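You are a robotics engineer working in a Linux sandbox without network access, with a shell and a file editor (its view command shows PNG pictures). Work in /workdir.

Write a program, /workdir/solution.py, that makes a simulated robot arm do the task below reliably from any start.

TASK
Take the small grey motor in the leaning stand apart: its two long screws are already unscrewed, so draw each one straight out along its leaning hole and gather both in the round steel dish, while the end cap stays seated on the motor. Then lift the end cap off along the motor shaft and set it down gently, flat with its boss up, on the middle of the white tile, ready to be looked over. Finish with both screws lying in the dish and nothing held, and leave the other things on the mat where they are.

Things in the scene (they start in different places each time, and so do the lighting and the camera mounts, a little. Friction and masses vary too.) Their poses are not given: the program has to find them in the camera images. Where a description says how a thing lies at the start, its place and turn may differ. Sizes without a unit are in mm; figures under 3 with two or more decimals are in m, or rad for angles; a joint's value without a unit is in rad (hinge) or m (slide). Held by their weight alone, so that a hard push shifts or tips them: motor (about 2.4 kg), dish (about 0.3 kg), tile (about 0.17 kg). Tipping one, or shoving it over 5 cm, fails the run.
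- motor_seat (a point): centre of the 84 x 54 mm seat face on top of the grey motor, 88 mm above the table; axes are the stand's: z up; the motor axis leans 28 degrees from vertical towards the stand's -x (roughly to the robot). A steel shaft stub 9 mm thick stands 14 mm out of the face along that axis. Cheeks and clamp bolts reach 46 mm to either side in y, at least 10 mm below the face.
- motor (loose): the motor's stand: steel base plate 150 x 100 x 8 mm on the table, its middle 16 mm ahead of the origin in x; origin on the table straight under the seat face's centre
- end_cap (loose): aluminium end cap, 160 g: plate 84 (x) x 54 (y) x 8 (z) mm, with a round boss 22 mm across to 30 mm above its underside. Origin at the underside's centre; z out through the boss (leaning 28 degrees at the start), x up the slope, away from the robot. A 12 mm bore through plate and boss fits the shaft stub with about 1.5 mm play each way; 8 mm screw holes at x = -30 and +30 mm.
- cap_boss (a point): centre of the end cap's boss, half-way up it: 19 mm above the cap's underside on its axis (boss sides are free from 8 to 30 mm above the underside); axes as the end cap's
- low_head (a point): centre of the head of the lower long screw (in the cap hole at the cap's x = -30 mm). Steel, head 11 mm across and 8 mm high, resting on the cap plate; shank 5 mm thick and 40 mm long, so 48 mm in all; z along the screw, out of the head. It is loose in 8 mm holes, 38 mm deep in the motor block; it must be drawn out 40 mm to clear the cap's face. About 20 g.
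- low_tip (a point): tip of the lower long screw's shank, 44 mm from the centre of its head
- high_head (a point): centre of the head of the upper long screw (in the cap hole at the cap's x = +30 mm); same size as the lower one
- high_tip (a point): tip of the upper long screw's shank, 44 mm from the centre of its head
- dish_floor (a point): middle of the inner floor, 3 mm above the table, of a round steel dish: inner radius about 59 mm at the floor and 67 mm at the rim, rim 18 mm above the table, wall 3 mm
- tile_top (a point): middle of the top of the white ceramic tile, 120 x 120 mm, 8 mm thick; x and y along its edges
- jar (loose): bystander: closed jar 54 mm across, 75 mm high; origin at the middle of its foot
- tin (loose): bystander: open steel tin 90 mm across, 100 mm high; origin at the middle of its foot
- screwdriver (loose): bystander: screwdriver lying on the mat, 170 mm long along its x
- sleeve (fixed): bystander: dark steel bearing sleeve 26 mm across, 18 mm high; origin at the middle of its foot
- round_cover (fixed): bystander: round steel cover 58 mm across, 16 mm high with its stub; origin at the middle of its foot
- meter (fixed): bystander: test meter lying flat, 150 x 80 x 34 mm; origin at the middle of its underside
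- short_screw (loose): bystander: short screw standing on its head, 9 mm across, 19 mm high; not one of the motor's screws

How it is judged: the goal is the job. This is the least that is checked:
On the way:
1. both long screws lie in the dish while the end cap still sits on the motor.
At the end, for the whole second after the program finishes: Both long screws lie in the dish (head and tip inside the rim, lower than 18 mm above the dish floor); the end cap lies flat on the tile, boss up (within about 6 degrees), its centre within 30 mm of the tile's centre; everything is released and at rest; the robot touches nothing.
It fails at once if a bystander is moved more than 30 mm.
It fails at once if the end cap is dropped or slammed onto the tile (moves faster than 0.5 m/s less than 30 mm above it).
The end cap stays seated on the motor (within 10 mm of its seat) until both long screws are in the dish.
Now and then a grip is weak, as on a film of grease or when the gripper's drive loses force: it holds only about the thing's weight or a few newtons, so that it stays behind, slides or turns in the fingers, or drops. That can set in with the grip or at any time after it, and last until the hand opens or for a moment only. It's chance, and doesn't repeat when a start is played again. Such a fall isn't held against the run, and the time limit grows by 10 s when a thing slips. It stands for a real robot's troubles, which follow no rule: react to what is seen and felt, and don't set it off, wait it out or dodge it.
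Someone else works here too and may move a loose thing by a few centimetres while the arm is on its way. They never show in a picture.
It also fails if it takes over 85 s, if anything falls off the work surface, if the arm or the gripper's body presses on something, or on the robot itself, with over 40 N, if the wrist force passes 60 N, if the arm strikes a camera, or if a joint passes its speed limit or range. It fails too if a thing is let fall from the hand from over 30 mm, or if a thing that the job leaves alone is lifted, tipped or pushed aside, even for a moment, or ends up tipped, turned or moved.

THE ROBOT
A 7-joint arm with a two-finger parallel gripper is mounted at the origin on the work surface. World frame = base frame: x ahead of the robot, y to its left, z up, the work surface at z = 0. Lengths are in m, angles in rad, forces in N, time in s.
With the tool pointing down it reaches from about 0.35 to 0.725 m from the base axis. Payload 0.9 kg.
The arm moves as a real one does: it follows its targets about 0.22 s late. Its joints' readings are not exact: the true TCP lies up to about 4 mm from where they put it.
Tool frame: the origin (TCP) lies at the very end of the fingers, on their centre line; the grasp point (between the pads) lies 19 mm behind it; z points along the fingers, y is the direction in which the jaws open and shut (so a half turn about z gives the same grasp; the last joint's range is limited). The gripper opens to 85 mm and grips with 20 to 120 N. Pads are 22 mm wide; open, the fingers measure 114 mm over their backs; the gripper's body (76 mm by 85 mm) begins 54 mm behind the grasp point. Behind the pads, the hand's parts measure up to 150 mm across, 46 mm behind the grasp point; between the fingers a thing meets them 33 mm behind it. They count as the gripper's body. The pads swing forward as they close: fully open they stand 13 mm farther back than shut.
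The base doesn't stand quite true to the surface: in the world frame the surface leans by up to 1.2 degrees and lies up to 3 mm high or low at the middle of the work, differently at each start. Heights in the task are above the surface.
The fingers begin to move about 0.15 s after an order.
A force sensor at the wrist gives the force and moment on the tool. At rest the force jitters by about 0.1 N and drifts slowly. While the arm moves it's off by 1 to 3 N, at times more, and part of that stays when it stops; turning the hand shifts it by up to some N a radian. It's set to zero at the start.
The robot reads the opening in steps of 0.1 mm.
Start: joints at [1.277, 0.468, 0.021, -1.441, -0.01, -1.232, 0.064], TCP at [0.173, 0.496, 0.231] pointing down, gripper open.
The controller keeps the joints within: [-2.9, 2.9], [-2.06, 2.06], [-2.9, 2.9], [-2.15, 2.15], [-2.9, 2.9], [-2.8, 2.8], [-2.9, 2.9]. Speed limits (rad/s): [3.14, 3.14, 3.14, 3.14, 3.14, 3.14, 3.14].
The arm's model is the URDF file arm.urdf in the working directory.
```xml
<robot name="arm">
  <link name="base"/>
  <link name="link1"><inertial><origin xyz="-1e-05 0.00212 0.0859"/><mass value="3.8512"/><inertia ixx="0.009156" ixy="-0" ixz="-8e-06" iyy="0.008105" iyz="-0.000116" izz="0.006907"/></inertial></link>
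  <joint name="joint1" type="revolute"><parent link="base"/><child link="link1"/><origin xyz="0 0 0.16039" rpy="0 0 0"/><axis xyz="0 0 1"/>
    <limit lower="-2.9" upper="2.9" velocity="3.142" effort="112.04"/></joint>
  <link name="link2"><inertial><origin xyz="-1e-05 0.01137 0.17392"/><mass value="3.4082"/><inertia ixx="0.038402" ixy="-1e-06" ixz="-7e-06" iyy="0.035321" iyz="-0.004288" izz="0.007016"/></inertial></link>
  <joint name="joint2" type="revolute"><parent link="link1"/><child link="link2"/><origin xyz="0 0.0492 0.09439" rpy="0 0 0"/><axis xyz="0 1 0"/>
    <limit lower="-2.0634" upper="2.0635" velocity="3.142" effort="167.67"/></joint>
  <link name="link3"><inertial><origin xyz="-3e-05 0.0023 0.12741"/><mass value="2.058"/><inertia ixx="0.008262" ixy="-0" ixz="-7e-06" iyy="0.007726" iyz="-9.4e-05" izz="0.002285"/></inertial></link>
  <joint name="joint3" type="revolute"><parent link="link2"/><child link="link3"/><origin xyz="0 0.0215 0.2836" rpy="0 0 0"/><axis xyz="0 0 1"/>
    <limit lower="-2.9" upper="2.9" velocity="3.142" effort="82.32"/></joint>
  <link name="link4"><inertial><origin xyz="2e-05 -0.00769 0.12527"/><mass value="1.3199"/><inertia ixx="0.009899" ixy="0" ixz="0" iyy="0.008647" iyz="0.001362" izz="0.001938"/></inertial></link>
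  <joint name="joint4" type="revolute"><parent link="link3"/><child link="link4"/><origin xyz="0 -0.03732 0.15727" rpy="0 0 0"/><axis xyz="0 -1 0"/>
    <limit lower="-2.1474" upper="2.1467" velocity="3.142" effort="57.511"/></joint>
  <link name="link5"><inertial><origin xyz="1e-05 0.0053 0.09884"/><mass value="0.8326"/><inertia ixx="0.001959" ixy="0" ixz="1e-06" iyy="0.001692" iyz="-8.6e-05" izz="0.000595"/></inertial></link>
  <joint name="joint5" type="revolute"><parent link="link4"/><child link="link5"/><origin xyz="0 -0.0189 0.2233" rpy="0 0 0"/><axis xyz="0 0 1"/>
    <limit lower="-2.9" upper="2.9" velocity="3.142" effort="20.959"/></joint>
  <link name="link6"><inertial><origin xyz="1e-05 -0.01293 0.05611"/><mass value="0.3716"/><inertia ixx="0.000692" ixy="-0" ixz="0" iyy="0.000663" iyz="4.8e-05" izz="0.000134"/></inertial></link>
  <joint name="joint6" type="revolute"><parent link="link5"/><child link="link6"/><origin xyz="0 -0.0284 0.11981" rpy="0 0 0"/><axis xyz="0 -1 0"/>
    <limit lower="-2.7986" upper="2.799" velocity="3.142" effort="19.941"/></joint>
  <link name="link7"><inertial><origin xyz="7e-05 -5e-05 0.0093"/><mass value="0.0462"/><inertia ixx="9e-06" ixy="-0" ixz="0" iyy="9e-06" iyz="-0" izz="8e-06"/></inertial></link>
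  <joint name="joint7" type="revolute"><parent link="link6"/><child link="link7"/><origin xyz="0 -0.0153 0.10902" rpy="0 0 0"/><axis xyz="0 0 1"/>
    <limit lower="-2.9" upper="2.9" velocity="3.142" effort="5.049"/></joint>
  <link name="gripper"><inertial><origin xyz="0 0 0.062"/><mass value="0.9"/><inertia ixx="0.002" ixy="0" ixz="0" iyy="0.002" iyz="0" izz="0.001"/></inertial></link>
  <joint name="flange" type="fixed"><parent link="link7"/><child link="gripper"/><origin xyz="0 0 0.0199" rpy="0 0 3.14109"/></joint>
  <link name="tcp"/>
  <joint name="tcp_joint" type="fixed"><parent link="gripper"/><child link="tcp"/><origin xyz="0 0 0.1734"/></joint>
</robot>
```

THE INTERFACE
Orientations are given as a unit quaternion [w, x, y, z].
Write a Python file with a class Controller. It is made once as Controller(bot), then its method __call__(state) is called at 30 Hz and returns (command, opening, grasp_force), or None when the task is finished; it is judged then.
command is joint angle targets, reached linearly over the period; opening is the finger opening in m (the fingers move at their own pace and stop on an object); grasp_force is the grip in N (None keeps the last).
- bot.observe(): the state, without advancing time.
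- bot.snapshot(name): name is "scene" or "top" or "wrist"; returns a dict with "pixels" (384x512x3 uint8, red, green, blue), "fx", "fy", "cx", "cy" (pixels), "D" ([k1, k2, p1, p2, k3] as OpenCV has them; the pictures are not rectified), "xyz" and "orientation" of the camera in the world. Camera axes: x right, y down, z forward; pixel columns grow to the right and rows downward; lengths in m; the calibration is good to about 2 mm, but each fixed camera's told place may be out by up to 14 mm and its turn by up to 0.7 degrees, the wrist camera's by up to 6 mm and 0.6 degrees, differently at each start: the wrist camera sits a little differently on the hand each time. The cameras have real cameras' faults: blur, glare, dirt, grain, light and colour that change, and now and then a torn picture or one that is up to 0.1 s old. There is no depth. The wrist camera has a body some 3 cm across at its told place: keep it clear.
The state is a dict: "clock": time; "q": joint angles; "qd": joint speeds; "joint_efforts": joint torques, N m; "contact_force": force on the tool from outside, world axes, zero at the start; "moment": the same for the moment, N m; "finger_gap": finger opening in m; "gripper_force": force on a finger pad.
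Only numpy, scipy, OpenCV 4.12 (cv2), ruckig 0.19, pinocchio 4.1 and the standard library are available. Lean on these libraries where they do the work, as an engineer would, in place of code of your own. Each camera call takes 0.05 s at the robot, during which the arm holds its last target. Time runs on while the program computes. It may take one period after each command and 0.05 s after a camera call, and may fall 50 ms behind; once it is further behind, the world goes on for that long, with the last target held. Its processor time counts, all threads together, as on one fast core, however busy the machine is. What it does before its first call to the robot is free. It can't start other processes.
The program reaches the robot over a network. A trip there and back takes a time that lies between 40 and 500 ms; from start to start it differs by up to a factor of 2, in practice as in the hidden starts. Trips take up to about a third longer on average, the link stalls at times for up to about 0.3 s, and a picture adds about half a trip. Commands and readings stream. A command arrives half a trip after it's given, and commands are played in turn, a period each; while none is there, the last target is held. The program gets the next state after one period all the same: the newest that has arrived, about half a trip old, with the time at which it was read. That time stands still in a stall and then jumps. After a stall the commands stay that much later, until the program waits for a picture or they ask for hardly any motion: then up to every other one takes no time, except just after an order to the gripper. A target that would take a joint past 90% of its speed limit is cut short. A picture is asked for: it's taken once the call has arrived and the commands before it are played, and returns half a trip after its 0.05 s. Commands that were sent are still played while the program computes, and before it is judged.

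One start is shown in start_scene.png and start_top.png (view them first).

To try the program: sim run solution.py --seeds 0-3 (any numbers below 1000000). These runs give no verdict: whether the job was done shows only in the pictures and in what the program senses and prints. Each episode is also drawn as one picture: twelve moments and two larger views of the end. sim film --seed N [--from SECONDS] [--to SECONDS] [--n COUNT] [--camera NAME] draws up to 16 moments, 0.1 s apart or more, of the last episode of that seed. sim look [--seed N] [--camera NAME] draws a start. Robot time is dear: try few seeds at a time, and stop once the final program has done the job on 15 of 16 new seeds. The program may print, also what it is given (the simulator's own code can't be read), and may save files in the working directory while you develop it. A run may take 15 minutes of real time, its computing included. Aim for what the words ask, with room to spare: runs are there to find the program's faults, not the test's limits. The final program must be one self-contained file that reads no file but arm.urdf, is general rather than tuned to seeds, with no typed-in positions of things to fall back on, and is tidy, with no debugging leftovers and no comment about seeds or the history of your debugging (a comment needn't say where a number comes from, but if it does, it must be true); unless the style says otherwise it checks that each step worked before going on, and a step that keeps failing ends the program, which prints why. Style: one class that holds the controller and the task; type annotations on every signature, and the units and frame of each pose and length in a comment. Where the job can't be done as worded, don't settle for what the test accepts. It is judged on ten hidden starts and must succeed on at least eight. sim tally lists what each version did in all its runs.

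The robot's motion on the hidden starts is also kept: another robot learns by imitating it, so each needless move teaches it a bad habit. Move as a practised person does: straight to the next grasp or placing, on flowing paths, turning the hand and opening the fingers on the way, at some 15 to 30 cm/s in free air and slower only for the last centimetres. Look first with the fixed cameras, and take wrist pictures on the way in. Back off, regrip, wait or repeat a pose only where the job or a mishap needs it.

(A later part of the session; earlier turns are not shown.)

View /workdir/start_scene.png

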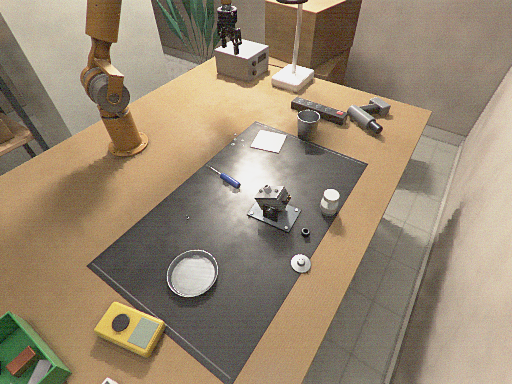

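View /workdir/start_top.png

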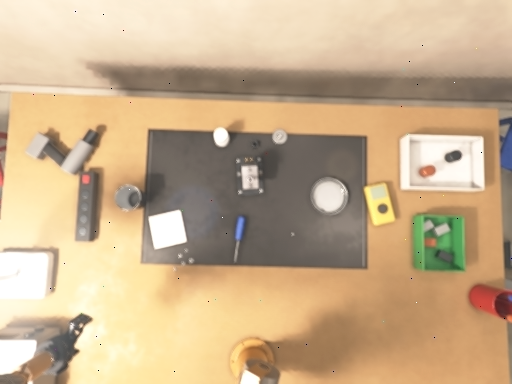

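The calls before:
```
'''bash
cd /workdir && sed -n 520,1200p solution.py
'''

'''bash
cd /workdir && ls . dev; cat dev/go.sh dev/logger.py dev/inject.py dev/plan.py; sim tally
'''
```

```text
            dish = outward(self.things["dish"].translation)
            hand = unfolded(dish * frame((-0.03, side, 0.04), (0, -LEAN, 0)) * FACING)
            begin = dish * np.array([0.017, side, DISH_FLOOR + 0.007 - (hand.rotation @ tip)[2]])
            end = dish * np.array([-0.02, side, DISH_FLOOR + 0.021])
            return [(pin.SE3(hand.rotation, begin), NEAR, 0.008),
                    (pin.SE3(hand.rotation, end), 1.2 * SLOW, 0)]
        return plan

    def _pick_up_screw(self, screw: pin.SE3, side: float) -> Steps[Plan | None]:
        """Grip a dropped screw by its head; returns the plan for laying it in the dish."""
        def grasps() -> list[pin.SE3]:
            """From either end, upright or leaning with a corner of the pads on the head."""
            return [screw * frame((-0.02, 0, 0.0015 + 0.011 * abs(np.sin(lean))), (0, 0, turn))
                    * frame((-0.008 * np.sign(lean), 0, 0), (0, lean, 0)) * FACING
                    for turn in (0, np.pi) for lean in np.radians([0, -20, 20, -35, 35])]

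        self.opening = 0.022
        above = self._handiest(grasps()) * frame((0, 0, -0.09))
        yield from self._move([(self._raised(above), FAST, 0.03), (above, NEAR, 0)])
        view = yield from self._look(0.005)
        again = stray_screw(view, screw.translation, 0.025, [])
        screw = screw if again is None else again
        if not (yield from self._grip(self._handiest(grasps()), HEAD, 0.006)):
            return None
        held = self.pose.actInv(screw)  # tool frame
        self.way_out = self._lift_clear()

        def plan() -> list[Leg]:
            """Lower it level, to just above any screw that lies there already."""
            spot = outward(self.things["dish"].translation) * np.array([0, side, DISH_FLOOR + 0.011])
            lay = self._handiest([frame(spot, (0, 0, yaw)) * held.inverse()
                                  for yaw in np.radians(range(0, 360, 10))])
            return [(moved(lay, (0, 0, 0.02)), NEAR, 0.012), (lay, SLOW, 0)]
        return plan

    def _lay_screw(self, plan: Plan) -> Steps[bool]:
        """Carry the held screw to the dish and lay it down. True if it is seen lying there."""
        def over_dish() -> pin.SE3:
            return viewpoint(plan()[-1][0], self.things["dish"].translation, 0, 0.135)

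        if (yield from self._visit("dish", over_dish)) is None:
            return False
        yield from self._approach(plan())
        yield from self._release(0.026)
        self.way_out = [(moved(self.pose, (0, 0, 0.12)), FAST, 0.085)]
        self.lost_at = self.things["dish"].translation
        below = self.pose * np.array([0.012, 0, 0.012])
        yaws = heading(self.pose) + np.radians(range(-27, 28, 9))
        view = self._wrist_picture()
        r = screws_in_dish(view, self.things["dish"], below, 0.02, yaws) > 0
        print("release check", r, view["dbg"])
        return r

    def _remove_cap(self) -> Steps[None]:
        """Lift the cap off and set it on the middle of the tile."""
        self.lost_at = None
        for _ in range(TRIES):
            self.opening, seated = 0.038, False
            if self.lost_at is None:
                yield from self._visit("motor", self._over_motor)
                seated = True
            elif apart(self.lost_at, self.things["motor"].translation) < 0.06:
                yield from self._travel(self._over_motor())
                seated = self._find_motor((yield from self._look(0.008)))
            if seated:
                grasp = self._grasp_on_cap(np.array([0, 0, PLATE + 0.004]))
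            else:
                self.cap = yield from self._hunt(self._stray_cap)
                if self._cap_is_home():
                    return
                grasp = yield from self._approach_stray_cap()
            if not (yield from self._grip(grasp, BOSS)):
                continue
            axis = self.cap.rotation[:, 2]
            self.way_out = [(moved(self.pose, 0.008 * axis), SLOW, 0.005),
                            (moved(self.pose, 0.065 * axis), NEAR, 0.04)
                            ] if seated else self._lift_clear()
            if (yield from self._set_cap_down(self.pose.actInv(self.cap))):
                return
        raise RuntimeError("couldn't get the cap onto the tile")

    def _approach_stray_cap(self) -> Steps[pin.SE3]:
        """Have a closer look at a dropped cap; returns the TCP pose that grips its boss."""
        def grasp() -> pin.SE3:
            return self._handiest([self.cap * frame((0, 0, PLATE + 0.005), (0, 0, yaw)) * FACING
                                   for yaw in np.radians(range(0, 360, 15))])

        self.opening = 0.042
        above = grasp() * frame((-0.02, 0, -0.1))
        yield from self._move([(self._raised(above), FAST, 0.03), (above, NEAR, 0)])
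        again = loose_cap((yield from self._look(0.005)), self.cap.translation, 40, 0.5)
        self.cap = self.cap if again is None else again
        return grasp()

    def _set_cap_down(self, held: pin.SE3) -> Steps[bool]:
        """Carry the cap (`held`: its pose in the tool frame) to the tile. True if it lies well."""
        yaw = heading(self.cap)

        def rest() -> pin.SE3:
            """TCP pose with the cap flat on the middle of the tile."""
            top = self.things["tile"] * np.array([0, 0, TILE_TOP])
            return frame(top, (0, 0, yaw)) * held.inverse()

        view = yield from self._visit("tile", lambda: rest() * frame((-0.03, 0, -0.095)), held)
        if view is None:
            return False
        held = self._held_cap(view, held)
        yield from self._approach([(moved(rest(), (0, 0, 0.022)), NEAR, 0.012),
                                   (moved(rest(), (0, 0, 0.006)), SLOW, 0.002),
                                   (moved(rest(), (0, 0, -0.008)), CREEP, 0)])
        print("tile touch", 1e3 * (self._forward(self.state["q"]).translation - rest().translation)[2], self.q_)
        yield from self._release(0.045)
        yield from self._move([(moved(self.pose, (0, 0, 0.08)), NEAR, 0)])
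        self.lost_at = self.things["tile"] * np.array([0, 0, TILE_TOP])
        view = yield from self._look(0.008)
        cap = loose_cap(view, self.lost_at, 30, 0.4)
        self.cap = self.cap if cap is None else cap
        print("final", view["dbg"], self.things["tile"].actInv(self.cap).translation * 1e3, np.degrees(np.arccos(self.cap.rotation[2, 2])))
        return cap is not None and self._cap_is_home()

    def _cap_is_home(self) -> bool:
        return (apart(self.cap.translation, self.things["tile"].translation) < 0.015
                and self.cap.rotation[2, 2] > np.cos(np.radians(6)))

    # ------------------------------------------------------------ going and gripping

    def _travel(self, goal: pin.SE3) -> Steps[None]:
        """Leave by the way out and flow on to a TCP pose; brake if the held thing is lost."""
        legs, self.way_out = [*self.way_out, (goal, FAST, 0)], []
        yield from self._move(legs, self._lost)

    def _visit(self, name: str, place: Callable[[], pin.SE3],
               load: pin.SE3 | None = None) -> Steps[View | None]:
        """Go to the TCP pose `place()` and find a thing there. None if the held thing is lost.

        `load` is the held cap in the tool frame. A failed look is repeated from a little aside.
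        """
        for aside in ((0, 0, 0), (0, 0, 0), (-0.02, 0.03, -0.03), (-0.02, -0.03, -0.03)):
            yield from self._travel(place() * frame(aside))
            if not self._lost():
                view = yield from self._look(0.008 if name == "motor" else 0.016)
            if self._lost():
                print("The grip has slipped.")
                self.held_gap, self.way_out = 0.0, []
                return None
            if load is not None:
                view["hand"].append((view["tool"] * load * CAP_BOX[0], CAP_BOX[1]))
            if self._find_motor(view) if name == "motor" else self._find_flat(view, name):
                return view
        raise RuntimeError(f"the wrist camera doesn't show the {name}")

    def _hunt(self, find: Callable[[View], pin.SE3 | None]) -> Steps[pin.SE3]:
        """Look down where a thing was lost, then around, until `find` returns its pose."""
        stand = self.things["motor"]
        spots = [stand * np.array(at) for at in ((-0.12, 0, 0), (0, 0.12, 0), (0, -0.12, 0))]
        spots += [self.things[name].translation for name in ("dish", "tile")]
        self.opening = 0.06
        for spot in [self.lost_at, *sorted(spots, key=lambda at: apart(at, self.lost_at))[:4]]:
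            hand = outward(spot) * frame(rpy=(0, -0.2, 0)) * FACING
            goal = viewpoint(hand, spot * (1, 1, 0), 0.02, 0.17)
            if not self.way_out and self.pose.translation[2] < 0.15:
                self.way_out = [(self._raised(self.pose), NEAR, 0.03)]
            yield from self._travel(goal)
            found = find((yield from self._look(0.003)))
            if found is not None:
                self.lost_at = found.translation
                return found
        raise RuntimeError("what fell is not to be seen lying where it can be gripped")

    def _over_motor(self) -> pin.SE3:
        """TCP pose on the way in along the motor's axis, with the whole stand in view."""
        return self.things["motor"] * SEAT * frame((-0.02, 0, 0.105)) * FACING

    def _grasp_on_cap(self, point: Array) -> pin.SE3:
        """TCP pose at a point (m, cap frame), along the motor's axis as far as the elbow allows."""
        along = self.cap * frame(point) * FACING
        hand = unfolded(along * frame((0, 0, -0.07)))
        corner = 0.011 * np.sin(angle(hand, along))  # m by which a tipped pad's corner dips
        return pin.SE3(hand.rotation, self.cap * (point + (0, 0, corner)))

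    @staticmethod
    def _raised(pose: pin.SE3) -> pin.SE3:
        """The TCP pose, raised if need be to pass over everything on the mat."""
        return moved(pose, (0, 0, max(0.165 - pose.translation[2], 0)))

    def _lift_clear(self) -> list[Leg]:
        """A way out from the mat: back along the fingers, then up above the motor."""
        back = self.pose * frame((0, 0, -0.07))
        return [(back, NEAR, 0.03), (self._raised(back), FAST, 0.03)]

    def _ground(self, point: Array) -> Array:
        """The place (m, world) under a point where a small thing comes to lie."""
        local = {name: pose.actInv(point)[:2] for name, pose in self.things.items()}
        if np.linalg.norm(local["dish"]) < 0.06:
            name, rise = "dish", DISH_FLOOR
        elif abs(local["tile"]).max() < 0.06:
            name, rise = "tile", TILE_TOP
        else:
            name, rise = "motor", BASE_TOP * (abs(local["motor"] - (0.016, 0)) < (0.075, 0.05)).all()
        return np.array([*point[:2], self.things[name].translation[2] + rise])

    def _handiest(self, poses: Sequence[pin.SE3]) -> pin.SE3:
        """Of TCP poses, one clear of the motor and in reach, with little leaning and turning."""
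        def clearance(pose: pin.SE3) -> float:
            centres = HAND[:, :3] @ pose.rotation.T + pose.translation
            gaps = []
            for box, half in MOTOR_BOXES:
                box = self.things["motor"] * box
                beyond = abs((centres - box.translation) @ box.rotation) - half
                gaps.append(np.linalg.norm(beyond.clip(0), axis=1) - HAND[:, 3])
            return float(np.min(gaps))

        def cost(pose: pin.SE3) -> float:
            askew = angle(pose, outward(pose.translation) * FACING)
            room = min(clearance(pose * frame((0, 0, -back))) for back in (0, 0.03, 0.06))
            return (askew + 100 * (askew > 2.5) + 3 * np.arccos(np.clip(-pose.rotation[2, 2], -1, 1))
                    + 30 * angle(pose, unfolded(pose)) + 500 * max(0.012 - room, 0))

        best = min(poses, key=cost)
        if clearance(best) < 0:
            raise RuntimeError("what fell lies too close to the motor to be gripped")
        return best

    def _grip(self, grasp: pin.SE3, width: float, doubt: float = 0.0) -> Steps[bool]:
        """Move in to a TCP pose and close on something `width` (m) across.

        With `doubt` (m) about the ground's height, feel for it first. Backs out on failure.
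        """
        legs = [(grasp * frame((0, 0, -0.03)), NEAR, 0.018), (moved(grasp, (0, 0, doubt)), SLOW, 0)]
        if doubt:
            legs.append((moved(grasp, (0, 0, -1.5 * doubt)), CREEP, 0))
        touching = yield from self._approach(legs)
        here = self._forward(self.state["q"])
        if touching:
            yield from self._move([(here * frame((0, 0, -0.002)), SLOW, 0)])
        opening = self.opening
        if not touching or np.linalg.norm(here.translation - grasp.translation) < 0.005 + doubt:
            for _ in range(2):
                self.opening = 0.0
                firm = yield from self._wait(1.2, lambda: self.state["gripper_force"] > 0.7 * GRIP)
                gap = self.state["finger_gap"]
                if firm and abs(gap - width) < 0.004:
                    self.held_gap = gap
                    return True
                yield from self._release(opening)
                if firm:
                    break
        print("The grip missed.")
        self.way_out = [(self.pose * frame((0, 0, -0.05)), NEAR, 0.02)]
        return False

    def _release(self, opening: float) -> Steps[None]:
        """Open to `opening` (m), and wait until the fingers have let go."""
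        gap = min(self.state["finger_gap"] + 0.003, opening - 0.002)
        self.opening, self.held_gap = opening, 0.0
        if not (yield from self._wait(2.0, lambda: self.state["finger_gap"] > gap)):
            raise RuntimeError("the fingers don't open")

    def _approach(self, legs: Sequence[Leg]) -> Steps[bool]:
        """Move in, but stop on meeting something or losing the load. True if it stopped so."""
        forces: deque[Array] = deque(maxlen=15)

        def met() -> bool:
            forces.append(self.state["contact_force"])
            limit = 10 if abs(self.state["qd"]).max() > 0.04 else 4  # N; noisier at speed
            return np.linalg.norm(forces[-1] - np.median(forces, axis=0)) > limit or self._lost()

        return not (yield from self._move(legs, met, brake=0.5))

    def _lost(self) -> bool:
        """Whether the fingers have closed past the held thing; notes where it will have fallen."""
        gone = self.state["finger_gap"] < self.held_gap - 0.004
        if self.held_gap and not gone:
            self.lost_at = (self._forward(self.state["q"]).translation + self.pose.translation) / 2
        return gone

    # -------------------------------------------------------------------------- looking

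    def _picture(self, camera: str) -> View:
        view = develop(self.bot.snapshot(camera))
        self.state = self.bot.observe()
        return view

    def _wrist_picture(self) -> View:
        """A wrist picture with the true camera pose, the TCP pose and boxes around the hand."""
        view = self._picture("wrist")
        view["tool"] = tool = view["pose"] * self.told_mount.inverse()
        view["pose"] = tool * self.mount
        y = self.state["finger_gap"] / 2
        view["hand"] = [(tool * frame((0, 0, -0.1)), np.array([0.022, 0.075, 0.027]))]
        for side in (1, -1):
            view["hand"] += [
                (tool * frame((0, side * (y + 0.007), -0.02)), np.array([0.012, 0.008, 0.02])),
                (tool * frame((0, side * (y + 0.032), -0.065)), np.array([0.02, 0.032, 0.03]))]
        return view

    def _calibrate(self) -> None:
        """Find how the wrist camera sits on the hand from where the open pads show."""
        for _ in range(TRIES):
            view = self._picture("wrist")
            self.told_mount = self._forward(self.state["q"]).actInv(view["pose"])
            edges = placed(pad_edges(self.state["finger_gap"]), self.told_mount.inverse())
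            view["pose"] = frame()  # work in the camera's frame
            (_, shift), depth = max(
                ((peak(match(view, placed(edges, frame((0, 0, z))), 24, 1), 1), z)
                 for z in np.arange(-0.008, 0.009, 0.001)), key=lambda item: item[0][0])
            rough = frame((*(shift * edges[:, 2].mean() / view["K"][0, 0]), depth))
            x, quality = fit(view, lambda x: placed(edges, moved(rough, x[:3], x[3:])),
                             [0.01] * 3 + [0.004] * 3)
            self.q_ = quality
            if quality > 0.6:
                self.mount = self.told_mount * moved(rough, x[:3], x[3:]).inverse()
                return
        raise RuntimeError("the wrist camera doesn't show the fingers clearly")

    def _survey(self) -> None:
        """Find the things roughly: blobs in the top picture, confirmed by edges in both."""
        for _ in range(TRIES):
            top, scene = self._picture("top"), self._picture("scene")
            self.things = {}
            for name, (edges, shade, height, degrees) in LOOKS.items():
                yaws, rated = np.radians(degrees), []
                for spot in blobs(top, shade, height, yaws[::2], list(self.things.values())):
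                    guesses = [frame(spot, (0, 0, yaw)) for yaw in yaws]
                    score, pose = search(top, edges, guesses, 10, 1)[0]
                    score = search(top, edges, [pose], 2, 1)[0][0]
                    rated.append((score + search(scene, edges, [pose], 12, 1)[0][0], pose))
                score, pose = max(rated, key=lambda item: item[0])
                if score > 1.0:
                    self.things[name] = pose
            if len(self.things) == len(LOOKS):
                return
        raise RuntimeError(f"the fixed cameras show only: {', '.join(self.things)}")

    def _look(self, lag: float) -> Steps[View]:
        """A wrist picture, once the TCP is reported within `lag` (m) of its target."""
        goal = self.pose.translation
        yield from self._wait(
            1.0, lambda: np.linalg.norm(self._forward(self.state["q"]).translation - goal) < lag)
        return self._wrist_picture()

    def _find_motor(self, view: View) -> bool:
        """Update the poses of the stand and the seated cap from a wrist picture.

        Glare swells bright outlines, so each outline's size is fitted too, and the distance
        comes from the spacing of the base plate's bolts.
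        """
        guesses = [moved(self.things["motor"], (x, y, 0), (0, 0, yaw)) for x in (-0.035, 0, 0.035)
                   for y in (-0.035, 0, 0.035) for yaw in (-0.13, 0, 0.13)]
        rough = search(view, placed(CAP, SEAT), guesses, 32, 2)[0][1]
        guesses = [moved(rough, (0, 0, z), (0, 0, yaw)) for z in (-0.005, 0, 0.005)
                   for yaw in np.arange(-0.12, 0.13, 0.03)]
        rough = search(view, MOTOR, guesses, 6, 2)[0][1]

        def poses(x: Array) -> tuple[pin.SE3, pin.SE3]:
            seat = moved(rough * SEAT, x[:3], x[3:6])
            return seat * SEAT.inverse(), seat * frame((x[6], x[7], 0), (0, 0, x[8]))

        def model(x: Array) -> Array:
            stand, cap = poses(x)
            return np.vstack([placed(grown(BOLTS, x[9]), stand),
                              placed(np.vstack([grown(CAP_RIM, x[10]), grown(BORE, x[11])]), cap)])

        block, half = MOTOR_BOXES[0]
        x, quality = fit(view, model, [0.01] * 5 + [0.05, 0.0007, 0.0007, 0.02] + [0.001] * 3,
                         [(rough * block, half)])
        self.q_ = quality
        found = quality > 0.6 and agreement(view, placed(BORE, poses(x)[1]), 1) > 0.7
        if found:
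            self.things["motor"], self.cap = poses(x)
        return found

    def _find_flat(self, view: View, name: str) -> bool:
        """Update the pose of the dish or the tile from a wrist picture."""
        edges, last = LOOKS[name][0], self.things[name]
        yaws = np.arange(-0.3, 0.31, 0.075) if name == "tile" else [0]
        rough = search(view, edges, [moved(last, (0, 0, 0), (0, 0, a)) for a in yaws], 100, 2)[0][1]
        guesses = [moved(rough, (0, 0, z), (0, 0, a / 3)) for z in (-0.006, 0, 0.006) for a in yaws]
        rough = search(view, edges, guesses, 10, 2)[0][1]
        x, quality = fit(view, lambda x: placed(edges, moved(rough, x[:3], x[3:])),
                         [0.01, 0.01, 0.008, 0.008, 0.008, 0.05 if name == "tile" else 0.001])
        self.q_ = quality
        if quality > 0.45:
            self.things[name] = moved(rough, x[:3], x[3:])
        return quality > 0.45

    def _seated_screw(self, view: View, x: float) -> Array | None:
        """Centre (m, cap frame) of the head of the screw at cap-frame `x` (m), if it is there."""
        score, spot = search(view, SOCKET, [self.cap * frame((x, 0, 0))], 3, 1)[0]
        near = self.cap.actInv(spot.translation) * (1, 1, 0)
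        shift, quality = fit(view, lambda p: placed(SOCKET, self.cap * frame(near + (*p, 0))),
                             [0.001, 0.001])
        hole = agreement(view, placed(ring((x, 0, PLATE), 0.004, -1, 16), self.cap), 2)
        self.q_ = (score, quality, hole)
        print("socket", np.round(self.q_, 2), np.round((near + (*shift, 0)) * 1e3, 1))
        return near + (*shift, PLATE + 0.004) if quality > 0.6 and score > hole else None

    def _held_cap(self, view: View, held: pin.SE3) -> pin.SE3:
        """The cap's pose in the tool frame: `held`, unless it has slid or swung in the pads."""
        view = {**view, "hand": view["hand"][:-1]}
        pivot = held * np.array([0, 0, 0.021])  # m, tool frame: middle of the pads' contact

        def slipped(x: Sequence[float]) -> pin.SE3:
            return (frame(pivot + (x[0], x[1], x[2]), (0, x[3], x[4])) * frame(-pivot) * held)

        def refine(start: Array) -> tuple[Array, float]:
            x, quality = fit(view, lambda x: placed(HELD_CAP, view["tool"] * slipped(start + x)),
                             [0.002, 0.001, 0.003, 0.05, 0.02])
            return start + x, quality

        x, quality = refine(np.zeros(5))
        if quality < 0.6:
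            starts = [np.array([0, 0, slide, swing, 0]) for slide in (0, 0.004, 0.008, 0.012, 0.016)
                      for swing in np.radians(range(-36, 37, 4))]
            starts.sort(key=lambda s: -peak(match(
                view, placed(HELD_CAP, view["tool"] * slipped(s)), 6, 2), 2)[0])
            x, quality = max([(x, quality), *map(refine, starts[:3])], key=lambda item: item[1])
        self.q_ = np.round(np.r_[quality, x[:3] * 1e3, np.degrees(x[3:])], 2)
        has_slipped = quality > 0.5 and (x[2] > 0.004 or abs(x[3]) > np.radians(3))
        return slipped(x) if has_slipped else held

    def _stray_screw(self, view: View, count: int) -> pin.SE3 | None:
        """A screw lying outside the dish, or else the dish if `count` screws lie in it."""
        dish_shows = in_sight(view, placed(DISH, self.things["dish"])[:, :3]).mean() > 0.8
        dish_shows = dish_shows and self._find_flat(view, "dish")
        centre = on_level(view, view["K"][:2, 2], self.things["motor"].translation[2])
        screw = stray_screw(view, centre, 0.2, self._solids())
        if screw is not None:
            return frame(self._ground(screw.translation), (0, 0, heading(screw)))
        dish, yaws = self.things["dish"], np.radians(range(0, 360, 9))
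        if (dish_shows and apart(self.lost_at, dish.translation) < 0.13
                and screws_in_dish(view, dish, dish.translation, 0.048, yaws) >= count):
            return dish
        return None

    def _solids(self) -> list[Box]:
        """Boxes (world) around the motor and the dish."""
        return [*((self.things["motor"] * pose, half) for pose, half in MOTOR_BOXES),
                (self.things["dish"] * frame((0, 0, 0.01)), np.array([0.055, 0.055, 0.01]))]

    def _stray_cap(self, view: View) -> pin.SE3 | None:
        """The cap, if the picture shows it lying boss up."""
        centre = on_level(view, view["K"][:2, 2], self.things["motor"].translation[2])
        return loose_cap(view, centre, 200, 0.56)

    # -------------------------------------------------------------------------- the arm

    def _forward(self, joints: Array) -> pin.SE3:
        """TCP pose at the given joint angles (rad)."""
        pin.forwardKinematics(self.arm, self.arm_data, joints)
        return pin.updateFramePlacement(self.arm, self.arm_data, self.tcp).copy()

    def _command(self, pose: pin.SE3) -> None:
        """Aim the joints at a nearby TCP pose. The spare freedom unrolls and unfolds the arm."""
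        self.pose, goal, joints = pose, unfolded(pose, FOLDED), self.joints.copy()
        for attempt in range(3):
            now = self._forward(joints)
            error = np.r_[goal.translation - now.translation,
                          pin.log3(goal.rotation @ now.rotation.T)]
            jacobian = pin.computeFrameJacobian(self.arm, self.arm_data, joints, self.tcp,
                                                pin.LOCAL_WORLD_ALIGNED)
            pull = -joints * (0, 0, 1, 0, 1, 0, 0)
            pull[3] = 30 * max(-1.95 - joints[3], 0)
            drift = pull * 6 * np.linalg.norm(error[:3]) * (attempt == 0)
            joints += drift + jacobian.T @ np.linalg.solve(
                jacobian @ jacobian.T + 1e-4 * np.eye(6), error - jacobian @ drift)
        step = joints.clip(self.arm.lowerPositionLimit + 0.01,
                           self.arm.upperPositionLimit - 0.01) - self.joints
        self.joints = self.joints + step / max(1, abs(step).max() / (2.0 * PERIOD))

    def _move(self, legs: Sequence[Leg], stop: Callable[[], bool] = lambda: False,
              brake: float = 0.2) -> Steps[bool]:
        """Run straight legs that overlap into one flowing path. False if `stop` cut it short.

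        Once stopping, it sheds the share `brake` of its pace each period.
        """
        start, last, begin, parts = self.pose, self.pose, 0, []
        for goal, speed, blend in legs:
            shift = goal.translation - last.translation
            turn = pin.log3(goal.rotation @ last.rotation.T)
            length = max(np.linalg.norm(shift), TURN_RADIUS * np.linalg.norm(turn), 1e-4)
            share = progress(length, speed)
            parts.append((begin + np.arange(len(share)), share, shift, turn))
            begin += int(np.argmax(share >= 1 - blend / length - 1e-9))
            last = goal
        tick, rate, end = 0.0, 1.0, max(part[0][-1] for part in parts)
        while tick < end and rate > 0:
            if rate < 1 or stop():
                rate = max(rate - brake, 0)
            tick += rate
            pose = start
            for ticks, share, shift, turn in parts:
                done = np.interp(tick, ticks, share)
                pose = moved(pose, done * shift, done * turn)
            self._command(pose)
            yield
        return rate == 1

    def _wait(self, seconds: float, done: Callable[[], bool] = lambda: False) -> Steps[bool]:
        """Hold still until `done`, for `seconds` at most."""
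        for _ in range(round(seconds / PERIOD)):
            if done():
                return True
            yield
        return done()
```

```text
.:
arm.urdf
data
dev
looks
pics
solution.py
start_scene.png
start_top.png

dev:
coarse.py
coarse2.py
drops.py
go.sh
inject.py
logger.py
mklooks.py
plan.py
plot.py
probe.py
probe2.py
run_a.py
run_b.py
run_d.py
run_i.py
show.py
showall.py
showh.py
t_coarse.py
t_depth.py
t_det.py
t_held.py
t_held2.py
t_held3.py
t_kin.py
t_mot.py
t_pad.py
t_scr.py
t_torn.py
touch.py
tr.py
v0.py
v1.py
v2.py
v3.py
v4.py
v5.py
vis.py
#!/bin/bash
# usage: go.sh TAG SEEDS [extra dev files]
tag=$1; seeds=$2; shift 2
cat solution.py dev/logger.py "$@" | sed "s/TAG_/${tag}_/" > dev/run_$tag.py
sim run dev/run_$tag.py --seeds $seeds

import pickle as _pk
_Base=Controller
class _Bot:
    def __init__(s,b,c):s.b=b;s.c=c
    def observe(s):return s.b.observe()
    def snapshot(s,n):
        r=s.b.snapshot(n);c=s.c
        c.snaps.append(dict(name=n,shot=r,state=s.b.observe(),things={k:v.homogeneous for k,v in c.things.items()},cmd=c.pose.homogeneous,tick=len(c.trace),mount=c.mount.homogeneous));return r
class Controller(_Base):
    def __init__(s,bot):
        s.snaps=[];s.trace=[];s.notes=[];super().__init__(_Bot(bot,s))
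    def save(s):
        _pk.dump(dict(snaps=s.snaps,trace=s.trace,notes=s.notes),open('data/TAG_%.4f_%.4f.pkl'%tuple([x for x in s.snaps if x['name']=='top'][0]['shot']['xyz'][:2]),'wb'))
    def __call__(s,state):
        try:r=super().__call__(state)
        except Exception:
            s.save();raise
        s.trace.append((state,s.pose.homogeneous,s.opening))
        if r is None:
            s.save();print('file %.4f_%.4f'%tuple([x for x in s.snaps if x['name']=='top'][0]['shot']['xyz'][:2]))
        return r
    def say(s,*a):print('%.1f'%s.state['clock'],*a)
    def _find_motor(s,v):
        r=super()._find_motor(v);s.say('motor',r,np.round(s.q_,2),(s.cap.translation*1e3).round(1),np.degrees(pin.rpy.matrixToRpy(s.things['motor'].rotation)).round(1));return r
    def _find_flat(s,v,n):
        r=super()._find_flat(v,n);s.say(n,r,np.round(s.q_,2),(s.things[n].translation*1e3).round(1));return r

_Log=Controller
class Controller(_Log):
    """Opens the fingers for a moment, PLAN[i] s after the i-th grip (None: leave alone)."""
    grips=0;tgrip=None;open_until=-1;n=0
    def _grip(s,grasp,width,doubt=0.):
        s.say('grip',(grasp.translation*1e3).round(),np.degrees(pin.rpy.matrixToRpy((grasp*FACING).rotation)).round())
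        r=yield from super()._grip(grasp,width,doubt)
        s.say(' ->',r,s.state['finger_gap'])
        if r:
            d=PLAN[s.grips] if s.grips<len(PLAN) else None;s.grips+=1
            s.tgrip=None if d is None else s.n+round(d*30)
        return r
    def _hunt(s,f):
        s.say('hunt',s.lost_at.round(3));r=yield from super()._hunt(f);s.say('found',r.translation.round(3));return r
    def __call__(s,state):
        r=super().__call__(state);s.n+=1
        if r is None:return r
        if s.tgrip==s.n:s.open_until=s.n+8;s.gap0=s.held_gap;s.say('INJECT')
        if s.n<s.open_until and r[1]==0:return r[0],s.gap0+.006,r[2]
        return r
PLAN=[0.45,None,0.75,None,0.45,1.5]
version 1, dev/probe.py: 4 runs, on seeds 0-3; peak wrist force 0 N, highest fall 0 mm, largest shift of a thing to be left alone 0 mm
version 2, dev/probe2.py: 4 runs, on seeds 0-3; peak wrist force 1 N, highest fall 0 mm, largest shift of a thing to be left alone 0 mm
version 3, dev/run_a.py: 2 runs, on seeds 0-1; peak wrist force 19 N, highest fall 0 mm, largest shift of a thing to be left alone 0 mm
version 4, dev/run_d.py: 1 runs, on seeds 2; peak wrist force 18 N, highest fall 0 mm, largest shift of a thing to be left alone 0 mm
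version 5, dev/run_d.py: 4 runs, on seeds 3-6; peak wrist force 15 N, highest fall 98 mm, largest shift of a thing to be left alone 35 mm
version 6, dev/run_b.py: 4 runs, on seeds 10-13; peak wrist force 15 N, highest fall 0 mm, largest shift of a thing to be left alone 0 mm
version 7, dev/run_i.py: 1 runs, on seeds 14; peak wrist force 27 N, highest fall 87 mm, largest shift of a thing to be left alone 0 mm
version 8, dev/run_i.py: 1 runs, on seeds 15; peak wrist force 5 N, highest fall 5 mm, largest shift of a thing to be left alone 0 mm
The program as it stands hasn't run.
```

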